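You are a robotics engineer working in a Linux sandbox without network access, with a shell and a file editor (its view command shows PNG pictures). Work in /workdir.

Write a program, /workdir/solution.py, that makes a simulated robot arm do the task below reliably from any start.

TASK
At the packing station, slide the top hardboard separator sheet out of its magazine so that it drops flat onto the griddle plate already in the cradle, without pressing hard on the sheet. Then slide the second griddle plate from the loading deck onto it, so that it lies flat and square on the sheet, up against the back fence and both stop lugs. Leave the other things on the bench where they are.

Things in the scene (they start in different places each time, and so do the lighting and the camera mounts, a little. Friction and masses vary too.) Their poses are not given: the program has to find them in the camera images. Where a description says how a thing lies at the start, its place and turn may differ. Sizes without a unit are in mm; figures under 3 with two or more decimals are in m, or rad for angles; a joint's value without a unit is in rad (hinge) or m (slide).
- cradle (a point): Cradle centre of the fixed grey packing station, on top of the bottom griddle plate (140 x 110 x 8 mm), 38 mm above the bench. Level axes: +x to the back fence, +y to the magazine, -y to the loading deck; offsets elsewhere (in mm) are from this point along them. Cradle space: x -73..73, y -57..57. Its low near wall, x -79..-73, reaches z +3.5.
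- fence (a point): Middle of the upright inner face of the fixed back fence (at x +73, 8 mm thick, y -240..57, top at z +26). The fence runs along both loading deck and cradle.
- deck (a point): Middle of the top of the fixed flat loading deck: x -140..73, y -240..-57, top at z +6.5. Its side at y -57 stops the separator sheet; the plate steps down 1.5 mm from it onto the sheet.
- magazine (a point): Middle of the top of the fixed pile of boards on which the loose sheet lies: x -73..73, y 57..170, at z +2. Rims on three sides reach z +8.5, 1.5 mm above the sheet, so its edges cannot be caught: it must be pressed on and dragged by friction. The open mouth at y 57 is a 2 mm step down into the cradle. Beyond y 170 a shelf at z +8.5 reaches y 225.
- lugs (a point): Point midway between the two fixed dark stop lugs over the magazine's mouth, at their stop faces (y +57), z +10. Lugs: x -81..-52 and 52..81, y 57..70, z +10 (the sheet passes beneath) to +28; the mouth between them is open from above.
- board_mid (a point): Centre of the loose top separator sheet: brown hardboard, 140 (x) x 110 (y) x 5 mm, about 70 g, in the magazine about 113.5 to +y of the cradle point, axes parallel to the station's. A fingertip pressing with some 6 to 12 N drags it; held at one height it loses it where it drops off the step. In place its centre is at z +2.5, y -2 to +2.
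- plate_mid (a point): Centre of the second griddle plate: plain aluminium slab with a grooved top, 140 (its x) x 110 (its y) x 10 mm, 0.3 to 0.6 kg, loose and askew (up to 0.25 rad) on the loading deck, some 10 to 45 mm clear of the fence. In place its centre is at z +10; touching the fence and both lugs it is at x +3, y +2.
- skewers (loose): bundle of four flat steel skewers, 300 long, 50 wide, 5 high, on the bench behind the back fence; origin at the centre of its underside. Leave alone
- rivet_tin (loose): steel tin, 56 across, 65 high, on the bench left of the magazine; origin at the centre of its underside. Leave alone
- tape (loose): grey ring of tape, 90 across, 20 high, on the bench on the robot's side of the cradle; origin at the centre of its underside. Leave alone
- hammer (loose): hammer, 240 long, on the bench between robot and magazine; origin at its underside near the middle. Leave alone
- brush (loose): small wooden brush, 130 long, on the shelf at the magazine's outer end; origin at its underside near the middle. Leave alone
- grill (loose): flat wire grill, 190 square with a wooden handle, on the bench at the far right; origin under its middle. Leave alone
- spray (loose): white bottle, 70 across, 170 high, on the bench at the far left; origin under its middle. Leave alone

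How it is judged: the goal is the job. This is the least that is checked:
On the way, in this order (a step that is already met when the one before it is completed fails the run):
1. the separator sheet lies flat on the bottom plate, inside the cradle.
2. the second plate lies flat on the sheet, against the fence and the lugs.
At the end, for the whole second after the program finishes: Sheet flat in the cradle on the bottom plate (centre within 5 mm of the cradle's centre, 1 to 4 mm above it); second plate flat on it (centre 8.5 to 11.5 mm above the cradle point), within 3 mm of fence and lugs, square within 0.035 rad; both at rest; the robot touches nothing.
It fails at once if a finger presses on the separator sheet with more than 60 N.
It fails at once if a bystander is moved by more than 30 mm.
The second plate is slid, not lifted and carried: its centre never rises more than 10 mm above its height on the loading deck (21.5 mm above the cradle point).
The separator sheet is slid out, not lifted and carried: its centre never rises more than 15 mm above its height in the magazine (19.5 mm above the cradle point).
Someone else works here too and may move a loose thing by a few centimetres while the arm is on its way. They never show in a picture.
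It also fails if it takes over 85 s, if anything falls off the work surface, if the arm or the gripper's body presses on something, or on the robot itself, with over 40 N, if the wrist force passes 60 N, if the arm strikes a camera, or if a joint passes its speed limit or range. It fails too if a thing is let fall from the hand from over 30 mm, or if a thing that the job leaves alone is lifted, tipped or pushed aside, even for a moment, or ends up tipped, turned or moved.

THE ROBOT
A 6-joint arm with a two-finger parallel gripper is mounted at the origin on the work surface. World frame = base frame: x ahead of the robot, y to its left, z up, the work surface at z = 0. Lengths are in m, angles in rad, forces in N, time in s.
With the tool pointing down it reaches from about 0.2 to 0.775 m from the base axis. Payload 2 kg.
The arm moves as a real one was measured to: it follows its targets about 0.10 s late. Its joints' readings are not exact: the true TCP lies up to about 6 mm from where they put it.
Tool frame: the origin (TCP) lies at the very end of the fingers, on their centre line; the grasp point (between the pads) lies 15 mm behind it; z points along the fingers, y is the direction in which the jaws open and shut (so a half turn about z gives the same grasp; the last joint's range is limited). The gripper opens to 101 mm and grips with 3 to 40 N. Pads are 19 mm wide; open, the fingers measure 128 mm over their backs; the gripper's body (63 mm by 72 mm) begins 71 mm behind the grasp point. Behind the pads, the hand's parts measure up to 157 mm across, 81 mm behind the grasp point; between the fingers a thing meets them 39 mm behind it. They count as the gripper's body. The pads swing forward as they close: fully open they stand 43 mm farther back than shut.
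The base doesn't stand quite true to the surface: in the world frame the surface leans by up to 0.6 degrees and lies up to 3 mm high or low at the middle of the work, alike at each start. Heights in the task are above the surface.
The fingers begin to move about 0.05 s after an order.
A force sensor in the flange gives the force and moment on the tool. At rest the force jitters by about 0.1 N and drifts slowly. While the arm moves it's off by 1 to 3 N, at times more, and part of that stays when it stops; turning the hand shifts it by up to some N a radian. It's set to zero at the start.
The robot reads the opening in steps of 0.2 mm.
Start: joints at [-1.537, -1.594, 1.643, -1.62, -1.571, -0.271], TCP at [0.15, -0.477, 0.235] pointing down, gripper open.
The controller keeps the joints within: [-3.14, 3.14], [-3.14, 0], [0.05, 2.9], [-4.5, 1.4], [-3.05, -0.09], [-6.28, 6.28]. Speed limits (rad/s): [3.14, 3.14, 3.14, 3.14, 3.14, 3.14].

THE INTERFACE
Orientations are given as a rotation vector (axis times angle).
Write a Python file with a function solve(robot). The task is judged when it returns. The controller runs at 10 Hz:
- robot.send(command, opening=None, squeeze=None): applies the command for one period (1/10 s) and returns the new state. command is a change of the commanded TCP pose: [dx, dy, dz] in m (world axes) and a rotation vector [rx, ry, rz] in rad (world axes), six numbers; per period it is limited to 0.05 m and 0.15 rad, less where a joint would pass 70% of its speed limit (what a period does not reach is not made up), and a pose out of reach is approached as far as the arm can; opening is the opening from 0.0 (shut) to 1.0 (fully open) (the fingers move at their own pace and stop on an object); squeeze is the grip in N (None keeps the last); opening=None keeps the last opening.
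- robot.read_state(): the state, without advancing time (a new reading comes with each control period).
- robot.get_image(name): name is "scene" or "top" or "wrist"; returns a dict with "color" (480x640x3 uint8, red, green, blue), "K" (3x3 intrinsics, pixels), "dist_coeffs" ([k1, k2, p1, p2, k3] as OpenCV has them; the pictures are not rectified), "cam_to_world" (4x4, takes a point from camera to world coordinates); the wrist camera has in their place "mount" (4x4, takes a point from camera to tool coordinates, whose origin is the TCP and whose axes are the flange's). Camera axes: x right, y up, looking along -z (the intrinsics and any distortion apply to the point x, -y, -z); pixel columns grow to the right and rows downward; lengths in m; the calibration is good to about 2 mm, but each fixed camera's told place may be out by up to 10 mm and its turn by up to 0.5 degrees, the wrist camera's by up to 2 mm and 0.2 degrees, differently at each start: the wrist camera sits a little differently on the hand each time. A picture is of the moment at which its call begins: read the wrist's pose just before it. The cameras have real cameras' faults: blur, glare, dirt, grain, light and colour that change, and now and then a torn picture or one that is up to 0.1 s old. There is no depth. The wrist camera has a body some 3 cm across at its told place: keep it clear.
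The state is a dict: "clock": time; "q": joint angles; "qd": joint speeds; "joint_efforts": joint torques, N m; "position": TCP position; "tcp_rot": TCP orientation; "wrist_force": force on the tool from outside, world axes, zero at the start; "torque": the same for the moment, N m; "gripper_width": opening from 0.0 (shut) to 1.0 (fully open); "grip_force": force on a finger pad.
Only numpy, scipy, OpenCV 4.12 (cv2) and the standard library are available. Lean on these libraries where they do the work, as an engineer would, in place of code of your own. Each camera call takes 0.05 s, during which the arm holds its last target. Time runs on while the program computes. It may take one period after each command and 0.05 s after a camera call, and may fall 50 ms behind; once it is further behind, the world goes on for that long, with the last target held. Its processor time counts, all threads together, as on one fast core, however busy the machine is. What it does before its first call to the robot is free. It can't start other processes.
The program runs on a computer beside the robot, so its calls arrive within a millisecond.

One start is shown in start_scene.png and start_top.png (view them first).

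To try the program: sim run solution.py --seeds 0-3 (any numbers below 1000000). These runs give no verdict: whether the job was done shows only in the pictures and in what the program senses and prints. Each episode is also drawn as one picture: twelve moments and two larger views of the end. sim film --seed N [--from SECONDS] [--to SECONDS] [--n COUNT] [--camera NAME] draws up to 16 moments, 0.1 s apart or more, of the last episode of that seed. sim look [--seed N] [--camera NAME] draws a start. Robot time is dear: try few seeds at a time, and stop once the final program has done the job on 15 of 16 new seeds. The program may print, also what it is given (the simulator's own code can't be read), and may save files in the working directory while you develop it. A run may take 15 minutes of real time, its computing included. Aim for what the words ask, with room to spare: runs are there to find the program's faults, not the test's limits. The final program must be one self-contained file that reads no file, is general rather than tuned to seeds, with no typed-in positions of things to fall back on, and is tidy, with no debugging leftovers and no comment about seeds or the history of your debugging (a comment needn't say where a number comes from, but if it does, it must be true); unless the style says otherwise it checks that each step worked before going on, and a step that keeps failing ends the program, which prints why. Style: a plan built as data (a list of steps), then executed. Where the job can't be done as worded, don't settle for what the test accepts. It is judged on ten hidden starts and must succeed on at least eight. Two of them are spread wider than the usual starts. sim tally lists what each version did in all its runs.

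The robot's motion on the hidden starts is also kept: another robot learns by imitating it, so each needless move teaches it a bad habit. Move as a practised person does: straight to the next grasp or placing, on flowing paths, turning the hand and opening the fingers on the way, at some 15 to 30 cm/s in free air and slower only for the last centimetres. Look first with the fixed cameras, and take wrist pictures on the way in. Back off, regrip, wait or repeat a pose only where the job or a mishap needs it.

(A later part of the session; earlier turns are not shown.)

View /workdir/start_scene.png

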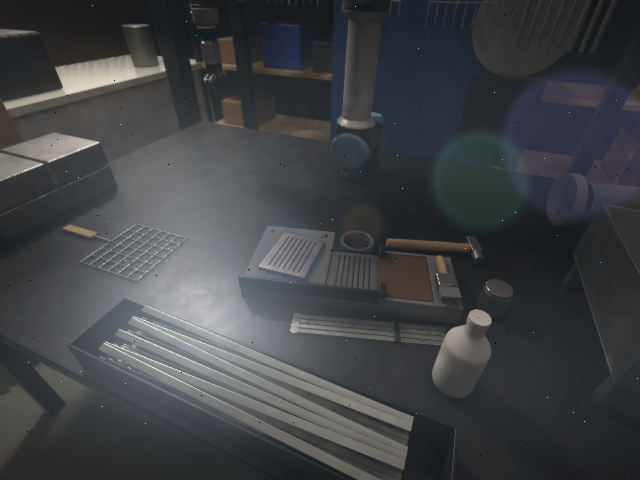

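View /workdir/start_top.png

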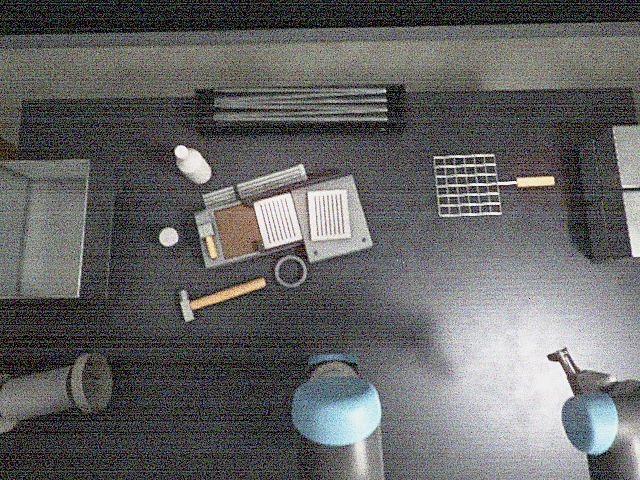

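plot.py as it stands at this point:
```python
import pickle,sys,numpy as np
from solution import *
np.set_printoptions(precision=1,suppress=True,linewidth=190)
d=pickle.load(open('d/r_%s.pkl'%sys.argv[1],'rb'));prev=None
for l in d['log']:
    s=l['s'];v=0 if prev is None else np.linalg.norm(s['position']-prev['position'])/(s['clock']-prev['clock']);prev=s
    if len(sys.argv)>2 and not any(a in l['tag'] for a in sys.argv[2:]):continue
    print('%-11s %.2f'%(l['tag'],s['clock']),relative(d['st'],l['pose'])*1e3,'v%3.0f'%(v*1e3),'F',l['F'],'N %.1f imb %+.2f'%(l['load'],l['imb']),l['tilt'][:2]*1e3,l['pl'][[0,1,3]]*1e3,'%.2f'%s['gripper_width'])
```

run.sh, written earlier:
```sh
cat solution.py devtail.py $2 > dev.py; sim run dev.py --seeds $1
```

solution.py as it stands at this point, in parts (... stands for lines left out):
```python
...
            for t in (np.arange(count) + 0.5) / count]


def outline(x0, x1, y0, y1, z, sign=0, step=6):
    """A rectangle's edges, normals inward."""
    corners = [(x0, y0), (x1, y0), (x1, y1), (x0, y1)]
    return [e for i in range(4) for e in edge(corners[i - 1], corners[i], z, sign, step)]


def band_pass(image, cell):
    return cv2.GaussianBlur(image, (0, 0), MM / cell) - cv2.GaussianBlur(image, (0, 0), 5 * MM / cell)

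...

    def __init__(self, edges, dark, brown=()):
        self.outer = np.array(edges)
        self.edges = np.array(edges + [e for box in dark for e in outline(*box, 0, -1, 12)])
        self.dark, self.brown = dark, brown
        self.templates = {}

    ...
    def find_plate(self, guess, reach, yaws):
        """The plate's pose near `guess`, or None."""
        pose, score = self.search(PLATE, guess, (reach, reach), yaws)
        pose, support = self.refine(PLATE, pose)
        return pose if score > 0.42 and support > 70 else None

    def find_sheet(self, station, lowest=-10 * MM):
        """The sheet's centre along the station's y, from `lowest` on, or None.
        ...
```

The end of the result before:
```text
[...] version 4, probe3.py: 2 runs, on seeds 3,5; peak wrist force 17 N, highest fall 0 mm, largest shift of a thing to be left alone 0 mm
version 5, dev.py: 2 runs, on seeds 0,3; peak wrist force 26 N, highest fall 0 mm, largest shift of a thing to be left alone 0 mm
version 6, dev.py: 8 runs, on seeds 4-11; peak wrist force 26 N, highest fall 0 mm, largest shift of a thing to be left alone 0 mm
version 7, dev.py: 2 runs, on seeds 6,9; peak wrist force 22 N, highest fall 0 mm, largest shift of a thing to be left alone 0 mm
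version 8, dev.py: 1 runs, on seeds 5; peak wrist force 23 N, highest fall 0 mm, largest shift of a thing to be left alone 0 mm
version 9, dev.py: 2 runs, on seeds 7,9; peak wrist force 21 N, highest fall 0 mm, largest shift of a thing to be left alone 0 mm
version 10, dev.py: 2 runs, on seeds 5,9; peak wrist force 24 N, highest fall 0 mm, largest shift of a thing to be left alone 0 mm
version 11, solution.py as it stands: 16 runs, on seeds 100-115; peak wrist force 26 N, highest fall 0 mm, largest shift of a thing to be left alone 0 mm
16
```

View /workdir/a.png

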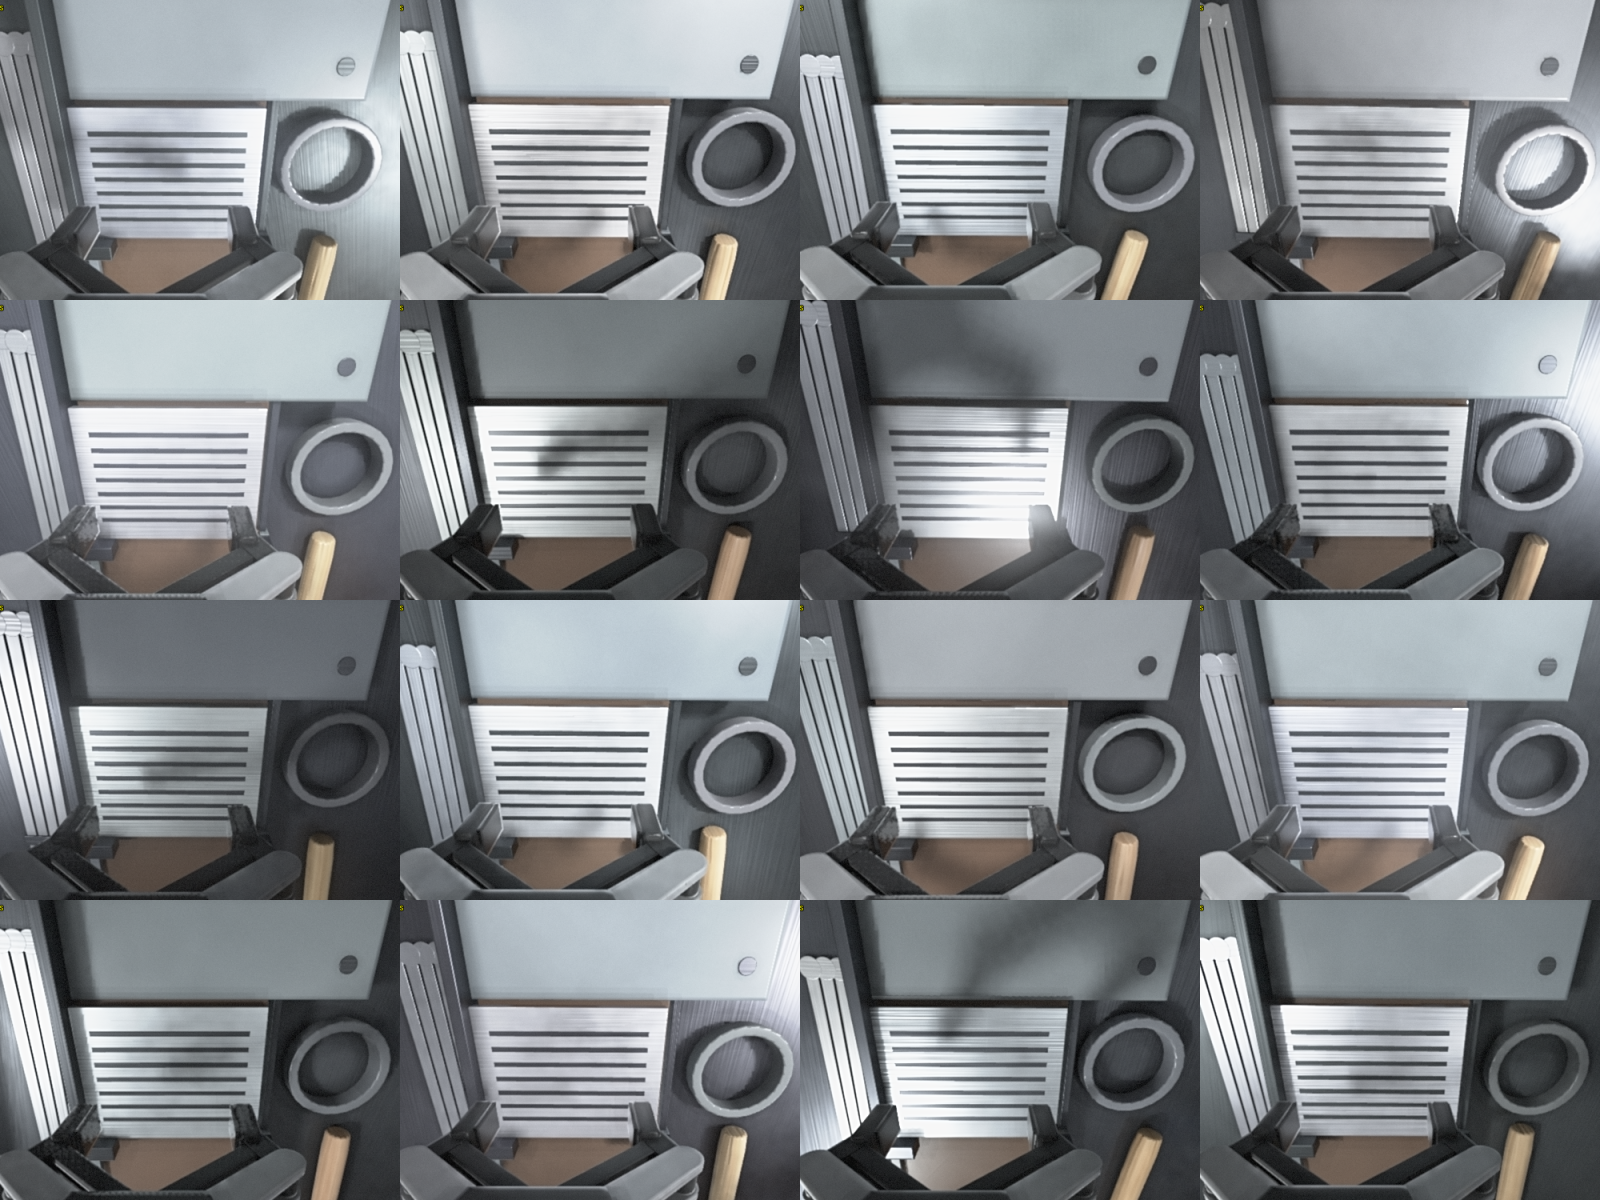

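```bash
cd /workdir; sh run.sh 112 | tee o.txt | head -18; f=$(grep file o.txt | awk '{print $2}'); python3 t4.py $f | cut -c1-900; cat > v5.py <<'E'
import pickle,sys
from solution import *
d=pickle.load(open('d/r_%s.pkl'%sys.argv[1],'rb'))
def draw(v,img,m,pose,col):
    for u in v.project(m.edges[:,:3]@turn(pose[3]).T+pose[:3]): cv2.circle(img,(int(u[0]*16),int(u[1]*16)),10,col,-1,cv2.LINE_AA,4)
rs=[s for s in d['shots'] if s['tag']=='reach_sheet'];ims=[]
for sh in [rs[1],rs[3],rs[-1],d['shots'][-1]]:
    v=View(sh['im'],sh['s']);img=sh['im']['color'].copy();draw(v,img,STATION,d['st'],(255,0,0))
    if sh['tag']=='check_plate':draw(v,img,PLATE,compose(d['st'],d['pl']),(0,255,0))
    ims.append(img)
cv2.imwrite('a.png',np.vstack([np.hstack(ims[:2]),np.hstack(ims[2:])])[...,::-1])
E
python3 v5.py $f
```

View /workdir/a.png

```text
seed 112: ran (21.77 s, 0.27 s of it while the program computed)
  peaks (forces smoothed over 0.04 s; joint_speed as a share of its limit): {'wrist_N': 24.49, 'joint_speed': 0.24}
  printed:
    survey       t=0.3 st [627.2   7.1  38.  147.6] sheet 112.5 fixes 0 pl [ -37.  -148.7   16.5   65.1]
    reach_sheet  t=4.2 st [628.3  -3.3  40.  143.7] sheet 112.5 fixes 6
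    press_sheet  t=5.0 herr 0.7 hold  n 8 load 0.0..9.5 endF [-2.1  0.4  7.7] tilt [0. 0.]
    drag_sheet   t=7.5 hold  n 25 load 0.0..12.1 endF [-2.  11.  11.6] tilt [0. 0.]
    check_sheet  t=7.6 sheet -2.5
    reach_plate  t=9.3 pl [ -36.8 -149.4   16.5   63.7]
    press_plate  t=10.0 hold  n 7 load 0.0..13.9 endF [-3.8  2.4 13.8] tilt [ 0.3 -1.5]
    line_up_plate t=11.2 pl [  0.6 -72.8  16.5   0.2] hold [-0.   0.  20.2 -3.4] n 11 load 12.6..14.8 endF [-0.5 -4.7 13.1] tilt [-0.   0.6]
    seat_plate   t=13.2 pl [ 2.9  4.8 15.  -0. ] hold [-0.1 -0.2 20.7 -3.6] n 19 load 0.0..18.0 endF [-11.6 -13.   17.6] tilt [0.  0.2]
    let_go       t=13.7
    check_plate  t=13.9 pl [-6.2  1.1 15.   0.6]
    Could not slide the plate onto the sheet, against fence and lugs (try 1 of 3): the plate is seen 9.2 mm from the fence, 0.9 mm from the lugs and 0.001 rad askew.
    reach_plate  t=15.3 pl [ 2.7  1.1 15.   2.3]
    press_plate  t=16.0 hold [-0.1 -0.2 20.7 -3.6] n 7 load 0.0..14.5 endF [-8.6  2.3 14.6] tilt [ 0.  -0.3]
    line_up_plate t=16.0 pl [ 2.4  1.1 15.   2.9]
d/r_0.3061.pkl
   survey top 0.98 245 pl 1.16 209 113@0.072
   reach_sheet 0.61/239[ 1.4 -1.4  0.   2.2]102@0.066 | 0.62/238[ 0.7 -1.3  1.1  3.9]112@0.095 | 0.58/248[ 0.7 -0.6  0.6  3.4]112@0.093 | 0.54/232[ 0.3 -0.1  0.1  1.5]112@0.079 | 0.46/197[0.  0.1 0.  0. ]112@0.106 | 0.41/160[-0.6 -0.1 -0.3 -2.5]112@0.113
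   check_sheet -2@0.123
   reach_plate 0.48/80 | 0.81/146 | 1.12/206 | 0.94/183 | 0.93/184 | 0.99/191 | 0.87/191 | 0.80/173 | 0.93/188 | 0.99/187 | 0.87/191 | 0.80/173
   line_up_plate 0.69/135 | 0.69/133 | 0.69/134 | 0.68/138 | 0.68/138
   seat_plate 0.67/139 | 0.66/137
   check_plate 0.91/185[-6.2  1.1  0.7] | 0.92/187[-6.2  1.1  0.5] | 0.92/183[-6.2  1.1  0.6] | 0.91/183[-6.2  1.1  1. ] | 0.93/188[-6.2  1.1  0.5] | 0.92/182[-6.3  1.1  0.6] | 0.91/182[-6.2  1.1  1.2] | 0.92/183[-6.2  1.1  0.5] | 0.92/185[-6.3  1.1  0.4]
```

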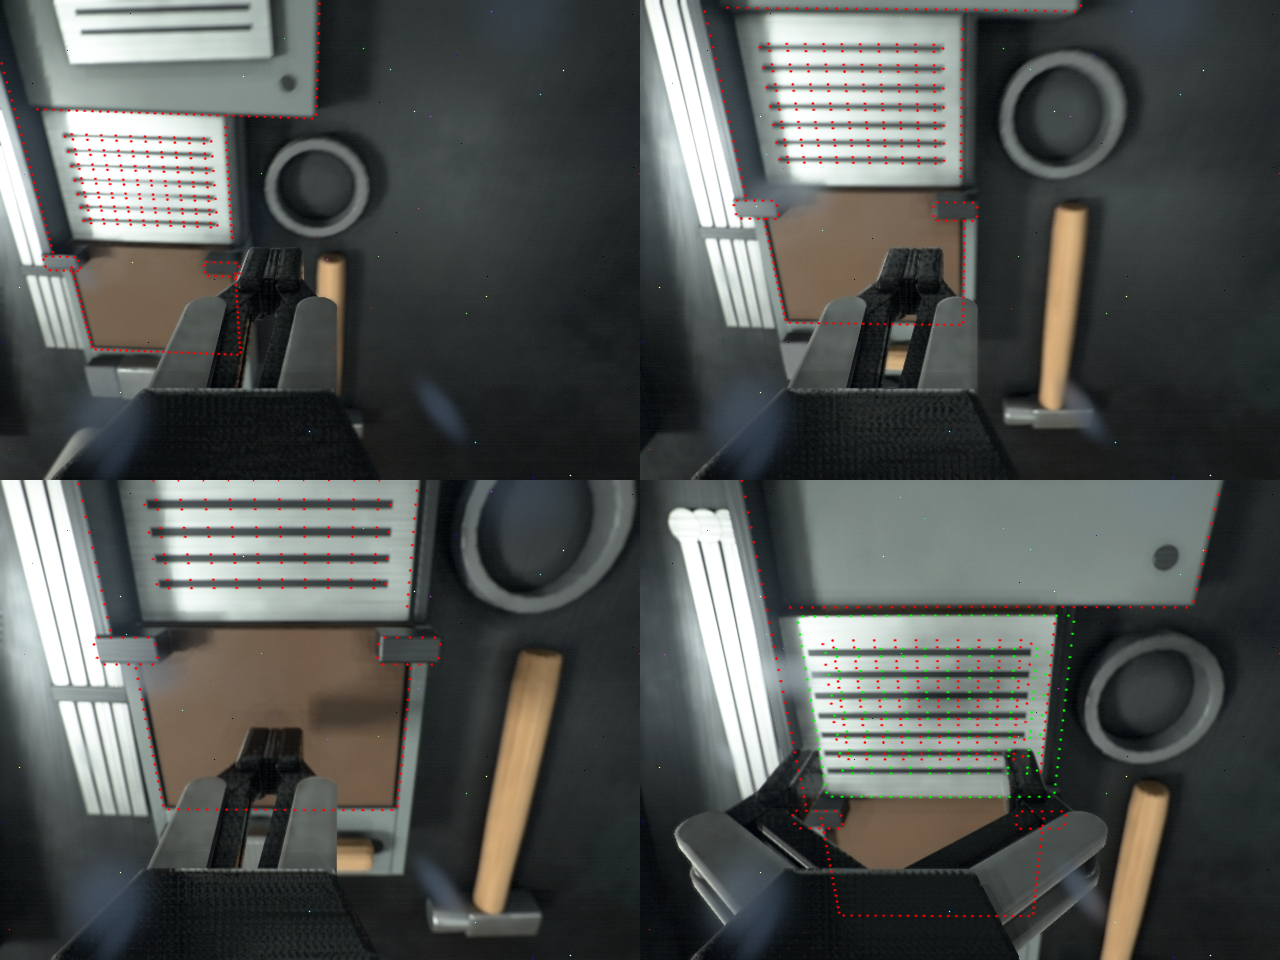

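```bash
cd /workdir; cp solution.py old_sol.py; python3 - <<'E'
s=open('solution.py').read()
def rep(a,b):
    global s
    assert s.count(a)==1,a
    s=s.replace(a,b)
rep('''        self.edges = np.array(edges + [e for box in dark for e in outline(*box, 0, -1, 12)])
''','''        self.edges = np.array(edges + [e for box in dark for e in groove_edges(*box)])
''')
rep('''def band_pass(''','''def groove_edges(x0, x1, y0, y1):
    """A dark stripe along x. Its ends alone place it lengthwise, so they are sampled densely."""
    return (edge((x0, y0), (x1, y0), 0, -1, 12) + edge((x1, y1), (x0, y1), 0, -1, 12)
            + edge((x1, y0 + 1), (x1, y1 - 1), 0, -1, 0.5) + edge((x0, y1 - 1), (x0, y0 + 1), 0, -1, 0.5))


def band_pass(''')
rep('''def outline(x0, x1, y0, y1, z, sign=0, step=6):''','''def outline(x0, x1, y0, y1, z):''')
rep("corners[i], z, sign, step)]","corners[i], z)]")
rep('''        pose, support = self.refine(PLATE, pose)
        return pose if score > 0.42 and support > 70 else None
''','''        if score < 0.42:
            return None
        # A shadow can pass for the plate's end, so fits shifted along the grooves compete.
        starts = [compose(pose, np.array([shift * MM, 0, 0, 0])) for shift in (0, -6, 6, -12, 12)]
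        pose, support = max((self.refine(PLATE, start) for start in starts), key=lambda fit: fit[1])
        return pose if support > 80 else None
''')
open('solution.py','w').write(s)
E
cat > t5.py <<'E'
import pickle,glob,time
import old_sol as O
from solution import *
np.set_printoptions(precision=1,suppress=True,linewidth=200)
prepare_templates();O.prepare_templates();T=[];n=0;ds=[];marg=[]
for f in sorted(glob.glob('d/r_*')):
    d=pickle.load(open(f,'rb'))
    for sh in d['shots']:
        if sh['n']!='wrist':
            v=View(sh['im']);st=v.search(STATION,BENCH,BENCH_REACH,STATION_YAWS,COARSE_CELL)[0];st=v.search(STATION,st,(.008,.008),STATION_FINE_YAWS)[0]
            a=v.refine(STATION,st)[0];b=v.refine(O.STATION,st)[0];p=v.find_plate(compose(a,DECK),.065,ANY_YAW)
            print(f,sh['n'],(a-b)*1e3,p is not None and relative(a,p)*1e3);continue
        v=View(sh['im'],sh['s'])
        if sh['tag']=='reach_sheet':
            p=v.search(STATION,sh['st'],(.03,.03),[0.])[0];ds.append(v.refine(STATION,p,True)[0]-v.refine(O.STATION,p,True)[0]);continue
        if sh['tag']=='check_sheet':continue
        g=compose(sh['st'],sh['pl']);t=time.process_time();a=v.find_plate(g,.034,SAME_YAW);T.append(time.process_time()-t)
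        b=O.View(sh['im'],sh['s']).find_plate(g,.034,SAME_YAW);n+=1
        if (a is None)!=(b is None) or (a is not None and np.abs(a-b)[:2].max()>.001): print('  diff',f,sh['tag'],a is not None and relative(d['st'],a)*1e3,b is not None and relative(d['st'],b)*1e3)
        if a is not None:
            k0=v.refine(PLATE,a)[1];alt=[v.refine(PLATE,compose(a,np.array([x,0,0,0]))) for x in(-.012,-.009,-.006,.006,.009,.012)]
            marg.append((k0-max([k for p,k in alt if np.linalg.norm((p-a)[:2])>.003]+[0]),k0))
m=np.array(marg);print(n,'time',np.mean(T),'margin',np.sort(m[:,0])[:12],'support',np.sort(m[:,1])[:8],'station change',np.abs(ds).max(0)*1e3,np.mean(ds,0)*1e3)
E
python3 t5.py
```

```text
d/r_0.2710.pkl top [ 0.1  0.  -0.   0. ] [ -63.1 -156.4   16.5 1570.6]
d/r_0.2817.pkl top [ 0.1 -0.  -0.  -0.4] [   0.4 -153.7   16.5 1423.5]
d/r_0.2845.pkl top [ 0.3 -0.   0.   1.8] [ -46.  -156.2   16.5 -112.9]
  diff d/r_0.2845.pkl reach_plate [ -47.3 -158.8   16.5 -112.1] False
d/r_0.2882.pkl top [ 0.2  0.1 -0.   1.5] [ -35.1 -158.9   16.5 -159.4]
d/r_0.2914.pkl top [ 0.2 -0.1  0.  -0.5] [ -49.5 -142.5   16.5 -227.5]
d/r_0.2918.pkl top [ 0.  0. -0.  0.] [ -27.8 -143.3   16.5 1507.4]
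d/r_0.2991.pkl top [-0.2  0.  -0.  -0.4] [ -28.2 -153.7   16.5 -107.5]
d/r_0.3021.pkl top [ 0.1 -0.  -0.  -0.4] [ -39.  -134.3   16.5  246.4]
d/r_0.3052.pkl top [ 0.6  0.2 -0.  -1.9] False
d/r_0.3052.pkl scene [-0.  -0.  -0.  -0.6] [  -12.5  -152.1    16.5 -1463. ]
  diff d/r_0.3052.pkl reach_plate [  -25.7  -154.2    16.5 -1481. ] [  -24.7  -165.1    16.5 -1480.1]
  diff d/r_0.3052.pkl seat_plate [  2.2 -26.3  15.   18.8] [  0.4 -26.3  15.   19.2]
d/r_0.3061.pkl top [ 0.  0. -0.  0.] [ -37.  -148.7   16.5   64.6]
  diff d/r_0.3061.pkl check_plate [ 2.7  1.1 15.   1.2] [-6.2  1.1 15.   0.7]
  diff d/r_0.3061.pkl check_plate [ 2.7  1.1 15.   1. ] [-6.2  1.1 15.   0.5]
  diff d/r_0.3061.pkl check_plate [ 2.7  1.1 15.   1.3] [-6.2  1.1 15.   0.6]
  diff d/r_0.3061.pkl reach_plate [ 2.7  1.1 15.   1.3] [-6.3  1.1 15.   0.9]
  diff d/r_0.3061.pkl reach_plate [ 2.6  0.9 15.   1.3] [-6.6  0.9 15.   0.6]
  diff d/r_0.3061.pkl check_plate [ 2.7  1.1 15.   1.6] [-6.2  1.1 15.   1. ]
  diff d/r_0.3061.pkl check_plate [ 2.7  1.1 15.   1.1] [-6.2  1.1 15.   0.5]
  diff d/r_0.3061.pkl check_plate [ 2.7  1.1 15.   1.3] [-6.3  1.1 15.   0.6]
  diff d/r_0.3061.pkl reach_plate [ 2.7  1.1 15.   1.5] [-6.3  1.1 15.   1.5]
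  diff d/r_0.3061.pkl reach_plate [ 2.6  1.  15.   1.4] [-6.5  0.9 15.   1.1]
  diff d/r_0.3061.pkl check_plate [ 2.7  1.1 15.   1.6] [-6.2  1.1 15.   1.2]
  diff d/r_0.3061.pkl check_plate [ 2.7  1.1 15.   1.2] [-6.2  1.1 15.   0.5]
  diff d/r_0.3061.pkl check_plate [ 2.7  1.1 15.   1.4] [-6.3  1.1 15.   0.4]
d/r_0.3161.pkl top [-0.   0.  -0.  -0.1] [  -33.5  -150.     16.5 -1370. ]
175 time 0.056859881679999905 margin [-2  2  2  4  4  7  9  9  9  9 10 10] support [ 83  90  92 106 119 120 121 123] station change [2.3 0.7 3.2 5.9] [ 0.2  0.  -0.1 -0.3]
```

```bash
cd /workdir; sim run solution.py --seeds 112,200-207 | grep -v -e drawn -e printed
```

```text
seed 112: ran (15.03 s, 0.13 s of it while the program computed)
  peaks (forces smoothed over 0.04 s; joint_speed as a share of its limit): {'wrist_N': 24.59, 'joint_speed': 0.24}
    Done: the sheet is in the cradle; the plate is seen 0.2 mm from the fence, 0.8 mm from the lugs and 0.003 rad askew.
seed 200: ran (17.03 s, 0.18 s of it while the program computed)
  peaks (forces smoothed over 0.04 s; joint_speed as a share of its limit): {'wrist_N': 26.71, 'joint_speed': 0.33}
    Could not slide the plate onto the sheet, against fence and lugs (try 1 of 3): the plate is no longer squarely under the fingers.
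    Done: the sheet is in the cradle; the plate is seen -0.2 mm from the fence, 0.8 mm from the lugs and 0.001 rad askew.
seed 201: ran (15.02 s, 0.12 s of it while the program computed)
  peaks (forces smoothed over 0.04 s; joint_speed as a share of its limit): {'wrist_N': 22.92, 'joint_speed': 0.38}
    Done: the sheet is in the cradle; the plate is seen -0.3 mm from the fence, 0.3 mm from the lugs and 0.004 rad askew.
seed 202: ran (19.04 s, 0.14 s of it while the program computed)
  peaks (forces smoothed over 0.04 s; joint_speed as a share of its limit): {'wrist_N': 24.54, 'joint_speed': 0.33}
    Could not slide the plate onto the sheet, against fence and lugs (try 1 of 3): the plate is no longer squarely under the fingers.
    Could not slide the plate onto the sheet, against fence and lugs (try 2 of 3): the plate is no longer squarely under the fingers.
    Could not slide the plate onto the sheet, against fence and lugs (try 3 of 3): the plate is no longer squarely under the fingers.
    Stopping: that step keeps failing.
seed 203: ran (15.24 s, 0.19 s of it while the program computed)
  peaks (forces smoothed over 0.04 s; joint_speed as a share of its limit): {'wrist_N': 23.97, 'joint_speed': 0.28}
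    Done: the sheet is in the cradle; the plate is seen -0.7 mm from the fence, 1.2 mm from the lugs and 0.001 rad askew.
seed 204: ran (16.97 s, 0.22 s of it while the program computed)
  peaks (forces smoothed over 0.04 s; joint_speed as a share of its limit): {'wrist_N': 20.87, 'joint_speed': 0.51}
    Done: the sheet is in the cradle; the plate is seen -0.9 mm from the fence, 0.2 mm from the lugs and 0.007 rad askew.
seed 205: ran (15.89 s, 0.19 s of it while the program computed)
  peaks (forces smoothed over 0.04 s; joint_speed as a share of its limit): {'wrist_N': 25.79, 'joint_speed': 0.29}
    Done: the sheet is in the cradle; the plate is seen -0.4 mm from the fence, -0.1 mm from the lugs and 0.001 rad askew.
seed 206: ran (14.88 s, 0.18 s of it while the program computed)
  peaks (forces smoothed over 0.04 s; joint_speed as a share of its limit): {'wrist_N': 23.47, 'joint_speed': 0.27}
    Done: the sheet is in the cradle; the plate is seen 0.8 mm from the fence, -0.1 mm from the lugs and 0.004 rad askew.
seed 207: ran (17.32 s, 0.17 s of it while the program computed)
  peaks (forces smoothed over 0.04 s; joint_speed as a share of its limit): {'wrist_N': 23.83, 'joint_speed': 0.51}
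    Done: the sheet is in the cradle; the plate is seen 0.1 mm from the fence, 0.4 mm from the lugs and 0.002 rad askew.
9 run
```

```bash
cd /workdir; sh run.sh 200,202 | tee o.txt; for f in $(grep file o.txt | awk '{print $2}'); do python3 plot.py $f line seat | cut -c1-150| head -50; done
cat > v6.py <<'E'
import pickle,sys
from solution import *
np.set_printoptions(precision=1,suppress=True,linewidth=200)
ims=[]
for f in sys.argv[1:]:
  d=pickle.load(open('d/r_%s.pkl'%f,'rb'));k=0
  for sh in [s for s in d['shots'] if s['tag'] in('line_up_plate','seat_plate')]:
    v=View(sh['im'],sh['s']);g=compose(sh['st'],sh['pl']);p,sc=v.search(PLATE,g,(.034,.034),SAME_YAW)
    fits=[v.refine(PLATE,compose(p,np.array([x*MM,0,0,0]))) for x in(0,-6,6,-12,12)]
    print(f,sh['tag'],'%.2f'%sc,relative(g,p)[:2]*1e3,[(relative(g,q)[:2]*1e3,n) for q,n in fits])
    q=max(fits,key=lambda x:x[1])[0]
    if np.abs(relative(g,q)[0])>.005 and k<2:
        k+=1;img=sh['im']['color'].copy()
        for u in v.project(PLATE.edges[:,:3]@turn(q[3]).T+q[:3]): cv2.circle(img,(int(u[0]*16),int(u[1]*16)),12,(255,0,0),-1,cv2.LINE_AA,4)
        ims.append(img)
while len(ims)<4:ims.append(sh['im']['color'])
cv2.imwrite('a.png',np.vstack([np.hstack(ims[:2]),np.hstack(ims[2:4])])[...,::-1])
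E
python3 v6.py $(grep file o.txt | awk '{print $2}') | sed 's/array//g'
```

View /workdir/a.png

```text
seed 200: ran (14.65 s, 0.15 s of it while the program computed)
  peaks (forces smoothed over 0.04 s; joint_speed as a share of its limit): {'wrist_N': 24.71, 'joint_speed': 0.33}
  printed:
    survey       t=0.2 st [ 477.9  147.6   38.  -164.3] sheet 112.5 fixes 0 pl [ -29.  -136.8   16.5 -223.4]
    reach_sheet  t=4.4 st [ 487.4  158.5   38.  -160.3] sheet 112.5 fixes 6
    press_sheet  t=4.9 herr 2.5 hold  n 5 load 0.0..8.7 endF [-1.7 -1.   8.4] tilt [0. 0.]
    drag_sheet   t=7.4 hold  n 25 load 0.0..10.2 endF [0.4 6.7 7.5] tilt [0. 0.]
    check_sheet  t=7.5 sheet -2.5
    reach_plate  t=9.1 pl [ -29.  -138.4   16.5 -225.3]
    press_plate  t=9.8 hold  n 7 load 0.0..18.1 endF [-5.2  0.4 18. ] tilt [-0.4 -0.9]
    line_up_plate t=11.0 pl [  1.  -63.1  16.5  -1.6] hold [-0.  -0.1 18.6 -1.9] n 11 load 13.3..17.0 endF [-0.3 -4.2 13.7] tilt [-0.2  0.3]
    seat_plate   t=12.7 pl [ 2.6  3.8 15.  -0.1] hold [-0.2 -0.5 19.3 -5.2] n 16 load 0.0..20.3 endF [ -6.5 -16.7  17.3] tilt [-0.2 -0.1]
    let_go       t=13.2
    check_plate  t=13.3 pl [ 3.2  1.3 15.  -1.3]
    Done: the sheet is in the cradle; the plate is seen -0.2 mm from the fence, 0.7 mm from the lugs and 0.001 rad askew.
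    file 0.2777
seed 202: ran (18.76 s, 0.16 s of it while the program computed)
  peaks (forces smoothed over 0.04 s; joint_speed as a share of its limit): {'wrist_N': 27.85, 'joint_speed': 0.33}
  printed:
    survey       t=0.2 st [446.5  13.2  38.   95.8] sheet 112.5 fixes 0 pl [  -47.7  -153.3    16.5 -1413.6]
    reach_sheet  t=3.9 st [447.1  19.5  39.2  91. ] sheet 112.5 fixes 6
    press_sheet  t=4.5 herr 1.8 hold  n 6 load 0.0..10.8 endF [-1.5  0.5 11.2] tilt [0. 0.]
    drag_sheet   t=7.0 hold  n 25 load 0.0..11.8 endF [-0.3  6.1 11.3] tilt [0. 0.]
    check_sheet  t=7.1 sheet -1.5
    reach_plate  t=9.2 pl [  -45.7  -157.6    16.5 -1412.6]
    press_plate  t=10.1 hold  n 9 load 0.0..15.9 endF [-1.8  1.6 15.9] tilt [-3.8 -1. ]
    line_up_plate t=12.7 pl [  0.7 -56.2  16.5  -2.7] hold [-0.  -0.4 19.2  4.5] n 23 load 13.3..16.3 endF [-0.  -2.8 14.5] tilt [-1.7  0.5]
    seat_plate   t=13.3 pl [ 18.4 -17.9  15.    0. ] hold [15.9  0.1 18.5  2. ] n 5 load 11.8..13.0 endF [-0.2 -2.2 12.2] tilt [-1.6 -0.6]
    Could not slide the plate onto the sheet, against fence and lugs (try 1 of 3): the plate is no longer squarely under the fingers.
    reach_plate  t=14.8 pl [  2.9 -19.1  15.    3.8]
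    press_plate  t=15.4 hold [15.9  0.1 18.5  2. ] n 6 load 0.0..16.9 endF [-3.4  1.8 17.2] tilt [ 0.  -0.5]
    line_up_plate t=15.4 pl [  2.4 -19.   15.    0.9]
    seat_plate   t=16.8 pl [ 3.2  6.  15.   0. ] hold [-0.5  0.1 18.6 -2.9] n 14 load 0.0..22.8 endF [-13.1 -11.4  23. ] tilt [ 0.  -0.2]
    let_go       t=17.3
    check_plate  t=17.5 pl [ 3.6  1.3 15.  -0.5]
    Done: the sheet is in the cradle; the plate is seen -0.6 mm from the fence, 0.7 mm from the lugs and 0.000 rad askew.
    file 0.2951
seed 200 drawn, picture: /workdir/pics/film_56_200.png
seed 202 drawn, picture: /workdir/pics/film_56_202.png
2 run
line_up_plate 9.90 [ -29.  -138.4   -2.7 -225.4] v  4 F [-3.1 -2.2 16.8] N 17.0 imb +0.31 [-0.5 -1.3] [ -33.7 -137.3 -225.3] 0.80
line_up_plate 10.00 [ -27.4 -136.5   -2.7 -200.4] v 27 F [-2.6 -3.1 13.7] N 14.4 imb +0.28 [-0.4 -0.9] [ -32.1 -135.5 -200.3] 0.80
line_up_plate 10.10 [ -24.2 -132.7   -2.6 -150.4] v 53 F [-3.3 -3.1 13.3] N 13.3 imb -0.29 [-0.3 -0.6] [ -28.9 -132.  -150.3] 0.80
line_up_plate 10.20 [ -19.6 -126.8   -2.7  -90.3] v 76 F [-3.1 -3.  12.8] N 13.6 imb -0.30 [-0.4 -0.9] [ -24.3 -126.3  -90.2] 0.80
line_up_plate 10.35 [ -14.6 -119.    -2.8  -54.2] v 66 F [-2.3 -4.8 15. ] N 15.4 imb +0.53 [-0.4 -1.2] [ -14.8 -119.   -55.8] 0.80
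line_up_plate 10.45 [  -9.6 -111.    -2.9  -31.9] v 84 F [-2.4 -4.  14.4] N 14.6 imb +0.29 [-0.3 -0.6] [  -9.8 -111.   -33.5] 0.80
line_up_plate 10.55 [  -5.9 -103.    -2.9  -18.5] v 87 F [-2.1 -4.4 13.5] N 13.9 imb +0.03 [-0.2 -0.3] [  -6.1 -103.   -20.1] 0.80
line_up_plate 10.65 [ -3.2 -95.   -2.9 -10.4] v 84 F [-1.4 -4.2 13.8] N 13.8 imb +0.06 [-0.2 -0.2] [ -3.4 -95.  -12. ] 0.80
line_up_plate 10.80 [ -1.4 -87.   -3.   -5.6] v 60 F [-0.8 -5.  14.7] N 15.2 imb +0.23 [-0.2 -0.1] [ -1.5 -87.1  -7.6] 0.80
line_up_plate 10.90 [ -0.3 -79.   -3.1  -2.6] v 74 F [-0.8 -4.5 13.1] N 13.9 imb +0.12 [-0.2  0.1] [ -0.3 -79.1  -4.5] 0.80
line_up_plate 11.00 [  0.5 -71.   -3.1  -0.8] v 80 F [-0.3 -4.2 13.7] N 13.9 imb +0.22 [-0.2  0.3] [  0.5 -71.1  -2.7] 0.80
seat_plate  11.10 [  1.1 -63.   -3.2   0.3] v 80 F [-0.3 -4.2 13.8] N 14.1 imb +0.11 [-0.1  0.5] [  1.  -63.1  -1.6] 0.80
seat_plate  11.25 [  1.4 -55.   -3.3   0.8] v 59 F [-1.  -4.7 13. ] N 13.1 imb -0.48 [-0.1  0.7] [  1.3 -55.2  -0.9] 0.80
seat_plate  11.35 [  1.7 -47.   -3.3   1.1] v 73 F [-0.8 -3.5 11.5] N 11.8 imb -0.57 [-0.2  0.1] [  1.6 -47.2  -0.7] 0.80
seat_plate  11.45 [  2.  -39.   -3.5   1.3] v 80 F [-0.4 -3.5 11.3] N 11.3 imb -0.26 [-0.3 -0.6] [  1.9 -39.2  -0.5] 0.80
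seat_plate  11.55 [  2.3 -31.   -3.6   1.4] v 80 F [-2.3 -4.3 12.7] N 13.5 imb +0.16 [-0.3 -0.9] [  2.2 -31.2  -0.3] 0.80
seat_plate  11.70 [  2.7 -23.   -3.8   1.5] v 57 F [-7.2 -6.8 18.2] N 18.4 imb +0.20 [-0.3 -0.7] [  2.5 -23.5  -3.7] 0.80
seat_plate  11.80 [  2.9 -15.4  -3.9   2.6] v 64 F [-7.1 -6.4 16.7] N 17.2 imb +0.36 [-0.3 -0.5] [  2.7 -15.8  -2.6] 0.80
seat_plate  11.90 [  2.7 -10.   -3.8   3.4] v 53 F [-5.2 -5.  13.3] N 14.0 imb +0.14 [-0.2 -0. ] [  2.5 -10.5  -1.8] 0.80
seat_plate  12.00 [ 2.6 -6.3 -3.7  3.9] v 37 F [-4.7 -4.5 12.5] N 13.1 imb -0.06 [-0.2  0.1] [ 2.4 -6.7 -1.3] 0.80
seat_plate  12.10 [ 2.5 -3.6 -3.8  4.3] v 26 F [-5.3 -4.6 14.2] N 14.4 imb -0.11 [-0.2  0. ] [ 2.4 -4.1 -0.9] 0.80
seat_plate  12.20 [ 2.6 -1.8 -3.9  4.6] v 20 F [-0.4 -0.1 -0.6] N 0.0 imb -0.50 [-0.2 -0.1] [ 2.4 -2.3 -0.6] 0.80
seat_plate  12.30 [ 2.5 -0.5 -4.   4.7] v 14 F [-4.2 -3.2  9. ] N 9.3 imb -0.82 [-0.3 -0.7] [ 2.4 -1.  -0.4] 0.80
seat_plate  12.40 [ 2.9  0.7 -4.6  4.9] v 10 F [-10.5  -7.3  20.2] N 20.3 imb +0.16 [-0.5 -1.6] [ 2.7  0.2 -0.3] 0.80
seat_plate  12.50 [ 2.9  1.9 -4.8  5. ] v 11 F [-8.2 -7.1 18.5] N 19.1 imb +0.49 [-0.4 -1.5] [ 2.8  1.4 -0.2] 0.80
seat_plate  12.60 [ 2.5  3.1 -4.6  5. ] v  8 F [ -4.4 -13.3  16.1] N 16.2 imb +0.66 [-0.3 -0.9] [ 2.4  2.6 -0.1] 0.80
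seat_plate  12.70 [ 2.3  4.3 -4.5  5.1] v  1 F [ -6.5 -16.7  17.3] N 17.4 imb +0.39 [-0.2 -0.1] [ 2.1  3.8 -0.1] 0.80
line_up_plate 10.21 [  -45.7  -157.6    -3.2 -1412.6] v  4 F [-2.6 -1.2 16.3] N 16.1 imb +0.56 [-4.1 -1. ] [  -46.   -157.4 -1406.8] 0.80
line_up_plate 10.31 [  -43.5  -156.4    -3.2 -1387.6] v 28 F [-2.9 -2.  14.7] N 15.3 imb +0.78 [-3.4 -0.8] [  -43.8  -156.2 -1381.8] 0.80
line_up_plate 10.41 [  -39.1  -154.1    -3.2 -1337.6] v 48 F [-2.6 -1.6 13.7] N 13.8 imb +0.30 [-2.4 -0.5] [  -39.4  -153.9 -1331.8] 0.80
line_up_plate 10.51 [  -34.1  -151.3    -3.2 -1262.6] v 53 F [-2.6 -1.8 12.7] N 13.3 imb -0.29 [-2.  -0.3] [  -34.4  -151.1 -1256.8] 0.80
line_up_plate 10.66 [  -30.4  -148.4    -3.3 -1192.2] v 34 F [-2.4 -2.  14. ] N 14.4 imb -0.41 [-2.2 -0.5] [  -30.7  -148.3 -1186.7] 0.80
line_up_plate 10.76 [  -28.1  -145.3    -3.4 -1102.2] v 34 F [-1.1 -2.7 15.1] N 15.1 imb +0.24 [-2.6 -0.7] [  -28.4  -145.3 -1096.7] 0.80
line_up_plate 10.86 [  -26.7  -142.2    -3.5 -1012.2] v 35 F [-0.9 -2.  15.2] N 15.6 imb +0.15 [-2.3 -0.4] [  -27.1  -142.1 -1006.7] 0.80
line_up_plate 10.96 [ -25.9 -138.9   -3.5 -922.2] v 34 F [-0.5 -2.1 15. ] N 15.3 imb +0.08 [-2.1 -0.3] [ -26.3 -138.8 -916.7] 0.80
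line_up_plate 11.11 [ -25.4 -135.5   -3.5 -832.2] v 25 F [ 0.1 -2.9 14.9] N 15.0 imb +0.25 [-2.  -0.1] [ -25.6 -135.6 -827.5] 0.80
line_up_plate 11.21 [ -25.2 -132.    -3.5 -742.2] v 32 F [-0.1 -2.9 15. ] N 15.0 imb +0.09 [-1.7  0.2] [ -25.4 -132.1 -737.5] 0.80
line_up_plate 11.31 [ -25.1 -128.3   -3.6 -652.2] v 36 F [-0.2 -2.6 14.5] N 14.9 imb -0.14 [-1.6  0.3] [ -25.2 -128.5 -647.5] 0.80
line_up_plate 11.41 [ -25.  -124.6   -3.6 -562.2] v 37 F [-0.8 -2.6 15.1] N 15.3 imb -0.35 [-1.7  0.2] [ -25.1 -124.8 -557.5] 0.80
line_up_plate 11.56 [ -24.7 -120.7   -3.6 -472.2] v 28 F [ 0.3 -3.3 15.2] N 16.0 imb +0.32 [-1.8 -0.1] [ -24.6 -121.  -468.3] 0.80
line_up_plate 11.66 [ -24.2 -116.7   -3.7 -382.2] v 38 F [-0.2 -3.  16. ] N 16.3 imb +0.31 [-1.7  0.3] [ -24.1 -117.  -378.3] 0.80
line_up_plate 11.76 [ -22.9 -112.5   -3.7 -292.2] v 45 F [-2.1 -2.8 15.4] N 15.5 imb -0.46 [-1.6  0.7] [ -22.8 -112.7 -288.3] 0.80
line_up_plate 11.86 [ -20.4 -107.9   -3.7 -202.2] v 54 F [-2.7 -3.  14.3] N 15.1 imb -0.70 [-1.7  0.3] [ -20.3 -108.2 -198.3] 0.80
line_up_plate 12.01 [ -16.9 -102.7   -3.7 -122.8] v 47 F [-1.7 -3.5 15.5] N 15.8 imb +0.08 [-1.7 -0.5] [ -16.9 -103.  -118.4] 0.80
line_up_plate 12.11 [-12.7 -96.5  -3.7 -68.5] v 71 F [-1.7 -3.  15.1] N 15.7 imb +0.18 [-1.7 -0.4] [-12.7 -96.8 -64.1] 0.80
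line_up_plate 12.21 [ -8.7 -88.8  -3.7 -39.2] v 85 F [-0.8 -2.7 14.6] N 15.0 imb +0.34 [-1.7 -0.2] [ -8.7 -89.1 -34.7] 0.80
line_up_plate 12.31 [ -5.4 -80.8  -3.7 -25.3] v 86 F [-1.2 -2.8 13.6] N 14.3 imb -0.13 [-1.7  0.2] [ -5.4 -81.1 -20.8] 0.80
line_up_plate 12.46 [ -3.1 -72.8  -3.8 -16.9] v 61 F [-0.3 -3.6 13.5] N 14.0 imb +0.02 [-1.7  0.1] [ -3.1 -73.2 -12.4] 0.80
line_up_plate 12.56 [ -1.4 -64.8  -3.8 -12. ] v 69 F [ 0.3 -3.5 14.5] N 14.5 imb +0.32 [-1.7  0.1] [ -1.4 -65.2  -7.4] 0.80
line_up_plate 12.66 [ -0.3 -59.1  -3.9  -9. ] v 55 F [-0.  -2.8 14.5] N 14.5 imb +0.15 [-1.7  0.5] [ -0.3 -59.4  -4.5] 0.80
seat_plate  12.76 [  0.7 -55.8  -3.9  -7.2] v 44 F [-0.1 -2.9 13.1] N 13.0 imb -0.32 [-1.8  0.7] [  0.7 -56.2  -2.7] 0.80
seat_plate  12.91 [  1.1 -50.   -4.   -6.4] v 45 F [ 0.1 -3.5 11.7] N 12.1 imb -0.39 [-1.7  0.3] [  1.3 -50.3  -5.8] 0.80
seat_plate  13.01 [  1.5 -42.   -4.1  -4.6] v 73 F [-0.  -2.2 11.4] N 11.8 imb -0.33 [-1.7 -0.2] [  1.6 -42.3  -4.1] 0.80
seat_plate  13.11 [  1.8 -34.   -4.3  -3.4] v 79 F [ 0.2 -2.7 12.2] N 12.1 imb -0.07 [-1.6 -0.6] [  2.  -34.3  -2.8] 0.80
seat_plate  13.21 [  2.2 -26.   -4.4  -2.6] v 80 F [-0.2 -2.2 12.2] N 12.6 imb -0.04 [-1.6 -0.6] [  2.4 -26.3  -2. ] 0.80
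seat_plate  13.36 [  2.6 -18.   -4.5  -2. ] v 50 F [ 0.1  0.4 -1.5] N 0.0 imb +0.32 [-1.6 -0.6] [ 18.4 -17.9   0. ] 0.80
seat_plate  13.46 [  2.6 -18.    3.5  -2. ] v 57 F [ 0.1  0.2 -0.7] N 0.0 imb +0.04 [-1.6 -0.6] [ 18.4 -17.9   0. ] 0.80
seat_plate  15.51 [  2.9 -19.1  -4.6   3.9] v  2 F [-2.8 -3.8 14.7] N 14.5 imb +0.11 [ 0.  -0.4] [  2.4 -19.    0.9] 0.80
seat_plate  15.61 [  3.  -16.6  -4.5   3.6] v 25 F [-4.3 -4.5 15.7] N 15.7 imb +0.22 [ 0.  -0.3] [  2.5 -16.5   0.7] 0.80
seat_plate  15.71 [  3.2 -11.6  -4.6   3.4] v 44 F [-6.6 -4.5 16.4] N 16.5 imb -0.09 [-0.  0.] [  2.7 -11.4   0.5] 0.80
seat_plate  15.81 [ 3.2 -7.5 -4.6  3.2] v 38 F [-6.2 -3.6 15.6] N 15.8 imb -0.07 [ 0.  -0.1] [ 2.7 -7.4  0.3] 0.80
seat_plate  15.91 [ 3.1 -4.7 -4.6  3.1] v 29 F [-4.6 -3.2 14.1] N 14.3 imb -0.08 [ 0.  -0.2] [ 2.6 -4.6  0.2] 0.80
seat_plate  16.01 [ 3.  -2.7 -4.6  3.1] v 20 F [-4.  -3.6 14.2] N 14.3 imb +0.03 [ 0.  -0.3] [ 2.5 -2.6  0.2] 0.80
seat_plate  16.11 [ 3.  -1.3 -4.6  3. ] v 16 F [ 0.1 -0.3 -0.4] N 0.0 imb +0.30 [ 0.  -0.2] [ 2.6 -1.2  0.1] 0.80
seat_plate  16.21 [ 3.1 -0.1 -4.7  3. ] v 15 F [-6.2 -3.5 12.7] N 12.5 imb -0.41 [-0.   0.1] [ 2.6 -0.   0.1] 0.80
seat_plate  16.31 [ 3.5  1.1 -5.3  3. ] v  8 F [-12.2  -4.9  20.7] N 20.5 imb -0.20 [ 0.  -0.4] [3.  1.2 0.1] 0.80
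seat_plate  16.41 [ 3.4  2.3 -5.4  3. ] v 12 F [-8.6 -4.5 17.6] N 17.4 imb -0.12 [ 0.1 -0.6] [2.9 2.4 0. ] 0.80
seat_plate  16.51 [ 2.9  3.5 -5.3  2.9] v 12 F [-1.7 -8.3 10. ] N 9.9 imb -0.05 [ 0.1 -0.7] [2.4 3.6 0. ] 0.80
seat_plate  16.61 [ 2.6  4.7 -5.2  2.9] v  9 F [-0.9 -9.5 10.2] N 10.3 imb +0.14 [ 0.1 -0.8] [2.1 4.8 0. ] 0.80
seat_plate  16.71 [ 2.9  5.9 -5.4  2.9] v  5 F [ -6.3 -12.   16.7] N 16.5 imb +0.36 [ 0.1 -0.6] [2.4 6.  0. ] 0.80
seat_plate  16.81 [ 3.4  5.9 -5.6  2.9] v  1 F [-13.1 -11.4  23. ] N 22.8 imb +0.15 [ 0.  -0.2] [2.9 6.  0. ] 0.80
0.2777 line_up_plate 0.69 [2. 0.] [(([0.4, 0.1]), 135), (([-3.9,  0.2]), 136), (([5.7, 0.1]), 133), (([-4.6,  0.2]), 132), (([16.9,  0.1]), 135)]
0.2777 line_up_plate 0.67 [6. 0.] [(([6. , 0.9]), 153), (([1.8, 0.9]), 128), (([10.2,  0.9]), 119), (([-3.9,  0.9]), 122), (([17.6,  0.9]), 121)]
0.2777 line_up_plate 0.70 [2. 0.] [(([1.2, 0.5]), 155), (([-2.5,  0.5]), 123), (([11.9,  0.5]), 126), (([-6.1,  0.5]), 127), (([11.9,  0.5]), 125)]
0.2777 seat_plate 0.68 [0. 0.] [(([1. , 0.5]), 154), (([0.6, 0.5]), 136), (([1. , 0.5]), 154), (([-14.8,   0.6]), 129), (([12.4,  0.5]), 123)]
0.2777 seat_plate 0.67 [0. 0.] [(([0.9, 0.4]), 153), (([-2.6,  0.5]), 130), (([4.3, 0.4]), 117), (([-14.2,   0.5]), 121), (([12.8,  0.4]), 116)]
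0.2951 line_up_plate 0.69 [0. 0.] [(([0.5, 0.4]), 150), (([-6.2,  0.4]), 134), (([6.4, 0.4]), 125), (([-9.5,  0.3]), 121), (([12. ,  0.4]), 114)]
0.2951 line_up_plate 0.68 [ 2. -0.] [(([0.7, 0.6]), 153), (([-3.2,  0.6]), 126), (([6.7, 0.7]), 131), (([-9.6,  0.6]), 125), (([12.4,  0.7]), 119)]
0.2951 line_up_plate 0.69 [ 2. -0.] [(([1.1, 0.4]), 153), (([-5.8,  0.4]), 134), (([6.9, 0.5]), 139), (([-9. ,  0.4]), 121), (([12.2,  0.6]), 130)]
0.2951 line_up_plate 0.68 [2. 0.] [(([1.4, 0.1]), 145), (([-5.3,  0.1]), 132), (([7.1, 0.2]), 133), (([-9.2,  0. ]), 116), (([10.8,  0.3]), 124)]
0.2951 line_up_plate 0.66 [2. 0.] [(([ 1.4, -0. ]), 145), (([ 1.4, -0. ]), 144), (([8.6, 0.1]), 124), (([-13.2,  -0.1]), 116), (([15.7,  0.1]), 124)]
0.2951 line_up_plate 0.68 [ 2. -0.] [(([1., 0.]), 146), (([-5.3,  0. ]), 120), (([6.2, 0. ]), 132), (([-10.3,   0. ]), 109), (([17.7,  0. ]), 123)]
0.2951 seat_plate 0.67 [0. 0.] [(([1.2, 0.3]), 142), (([-1.8,  0.3]), 124), (([5.5, 0.3]), 125), (([-9.8,  0.3]), 108), (([9. , 0.3]), 116)]
0.2951 seat_plate 0.67 [0. 0.] [(([0. , 0.6]), 133), (([-6.4,  0.6]), 124), (([4.5, 0.6]), 131), (([-14.5,   0.6]), 131), (([9. , 0.7]), 129)]
0.2951 line_up_plate 0.66 [0. 0.] [(([ 0.3, -0.1]), 135), (([-6.9, -0.1]), 124), (([ 8.7, -0.1]), 130), (([-14.7,  -0.1]), 130), (([ 8.8, -0.1]), 130)]
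```

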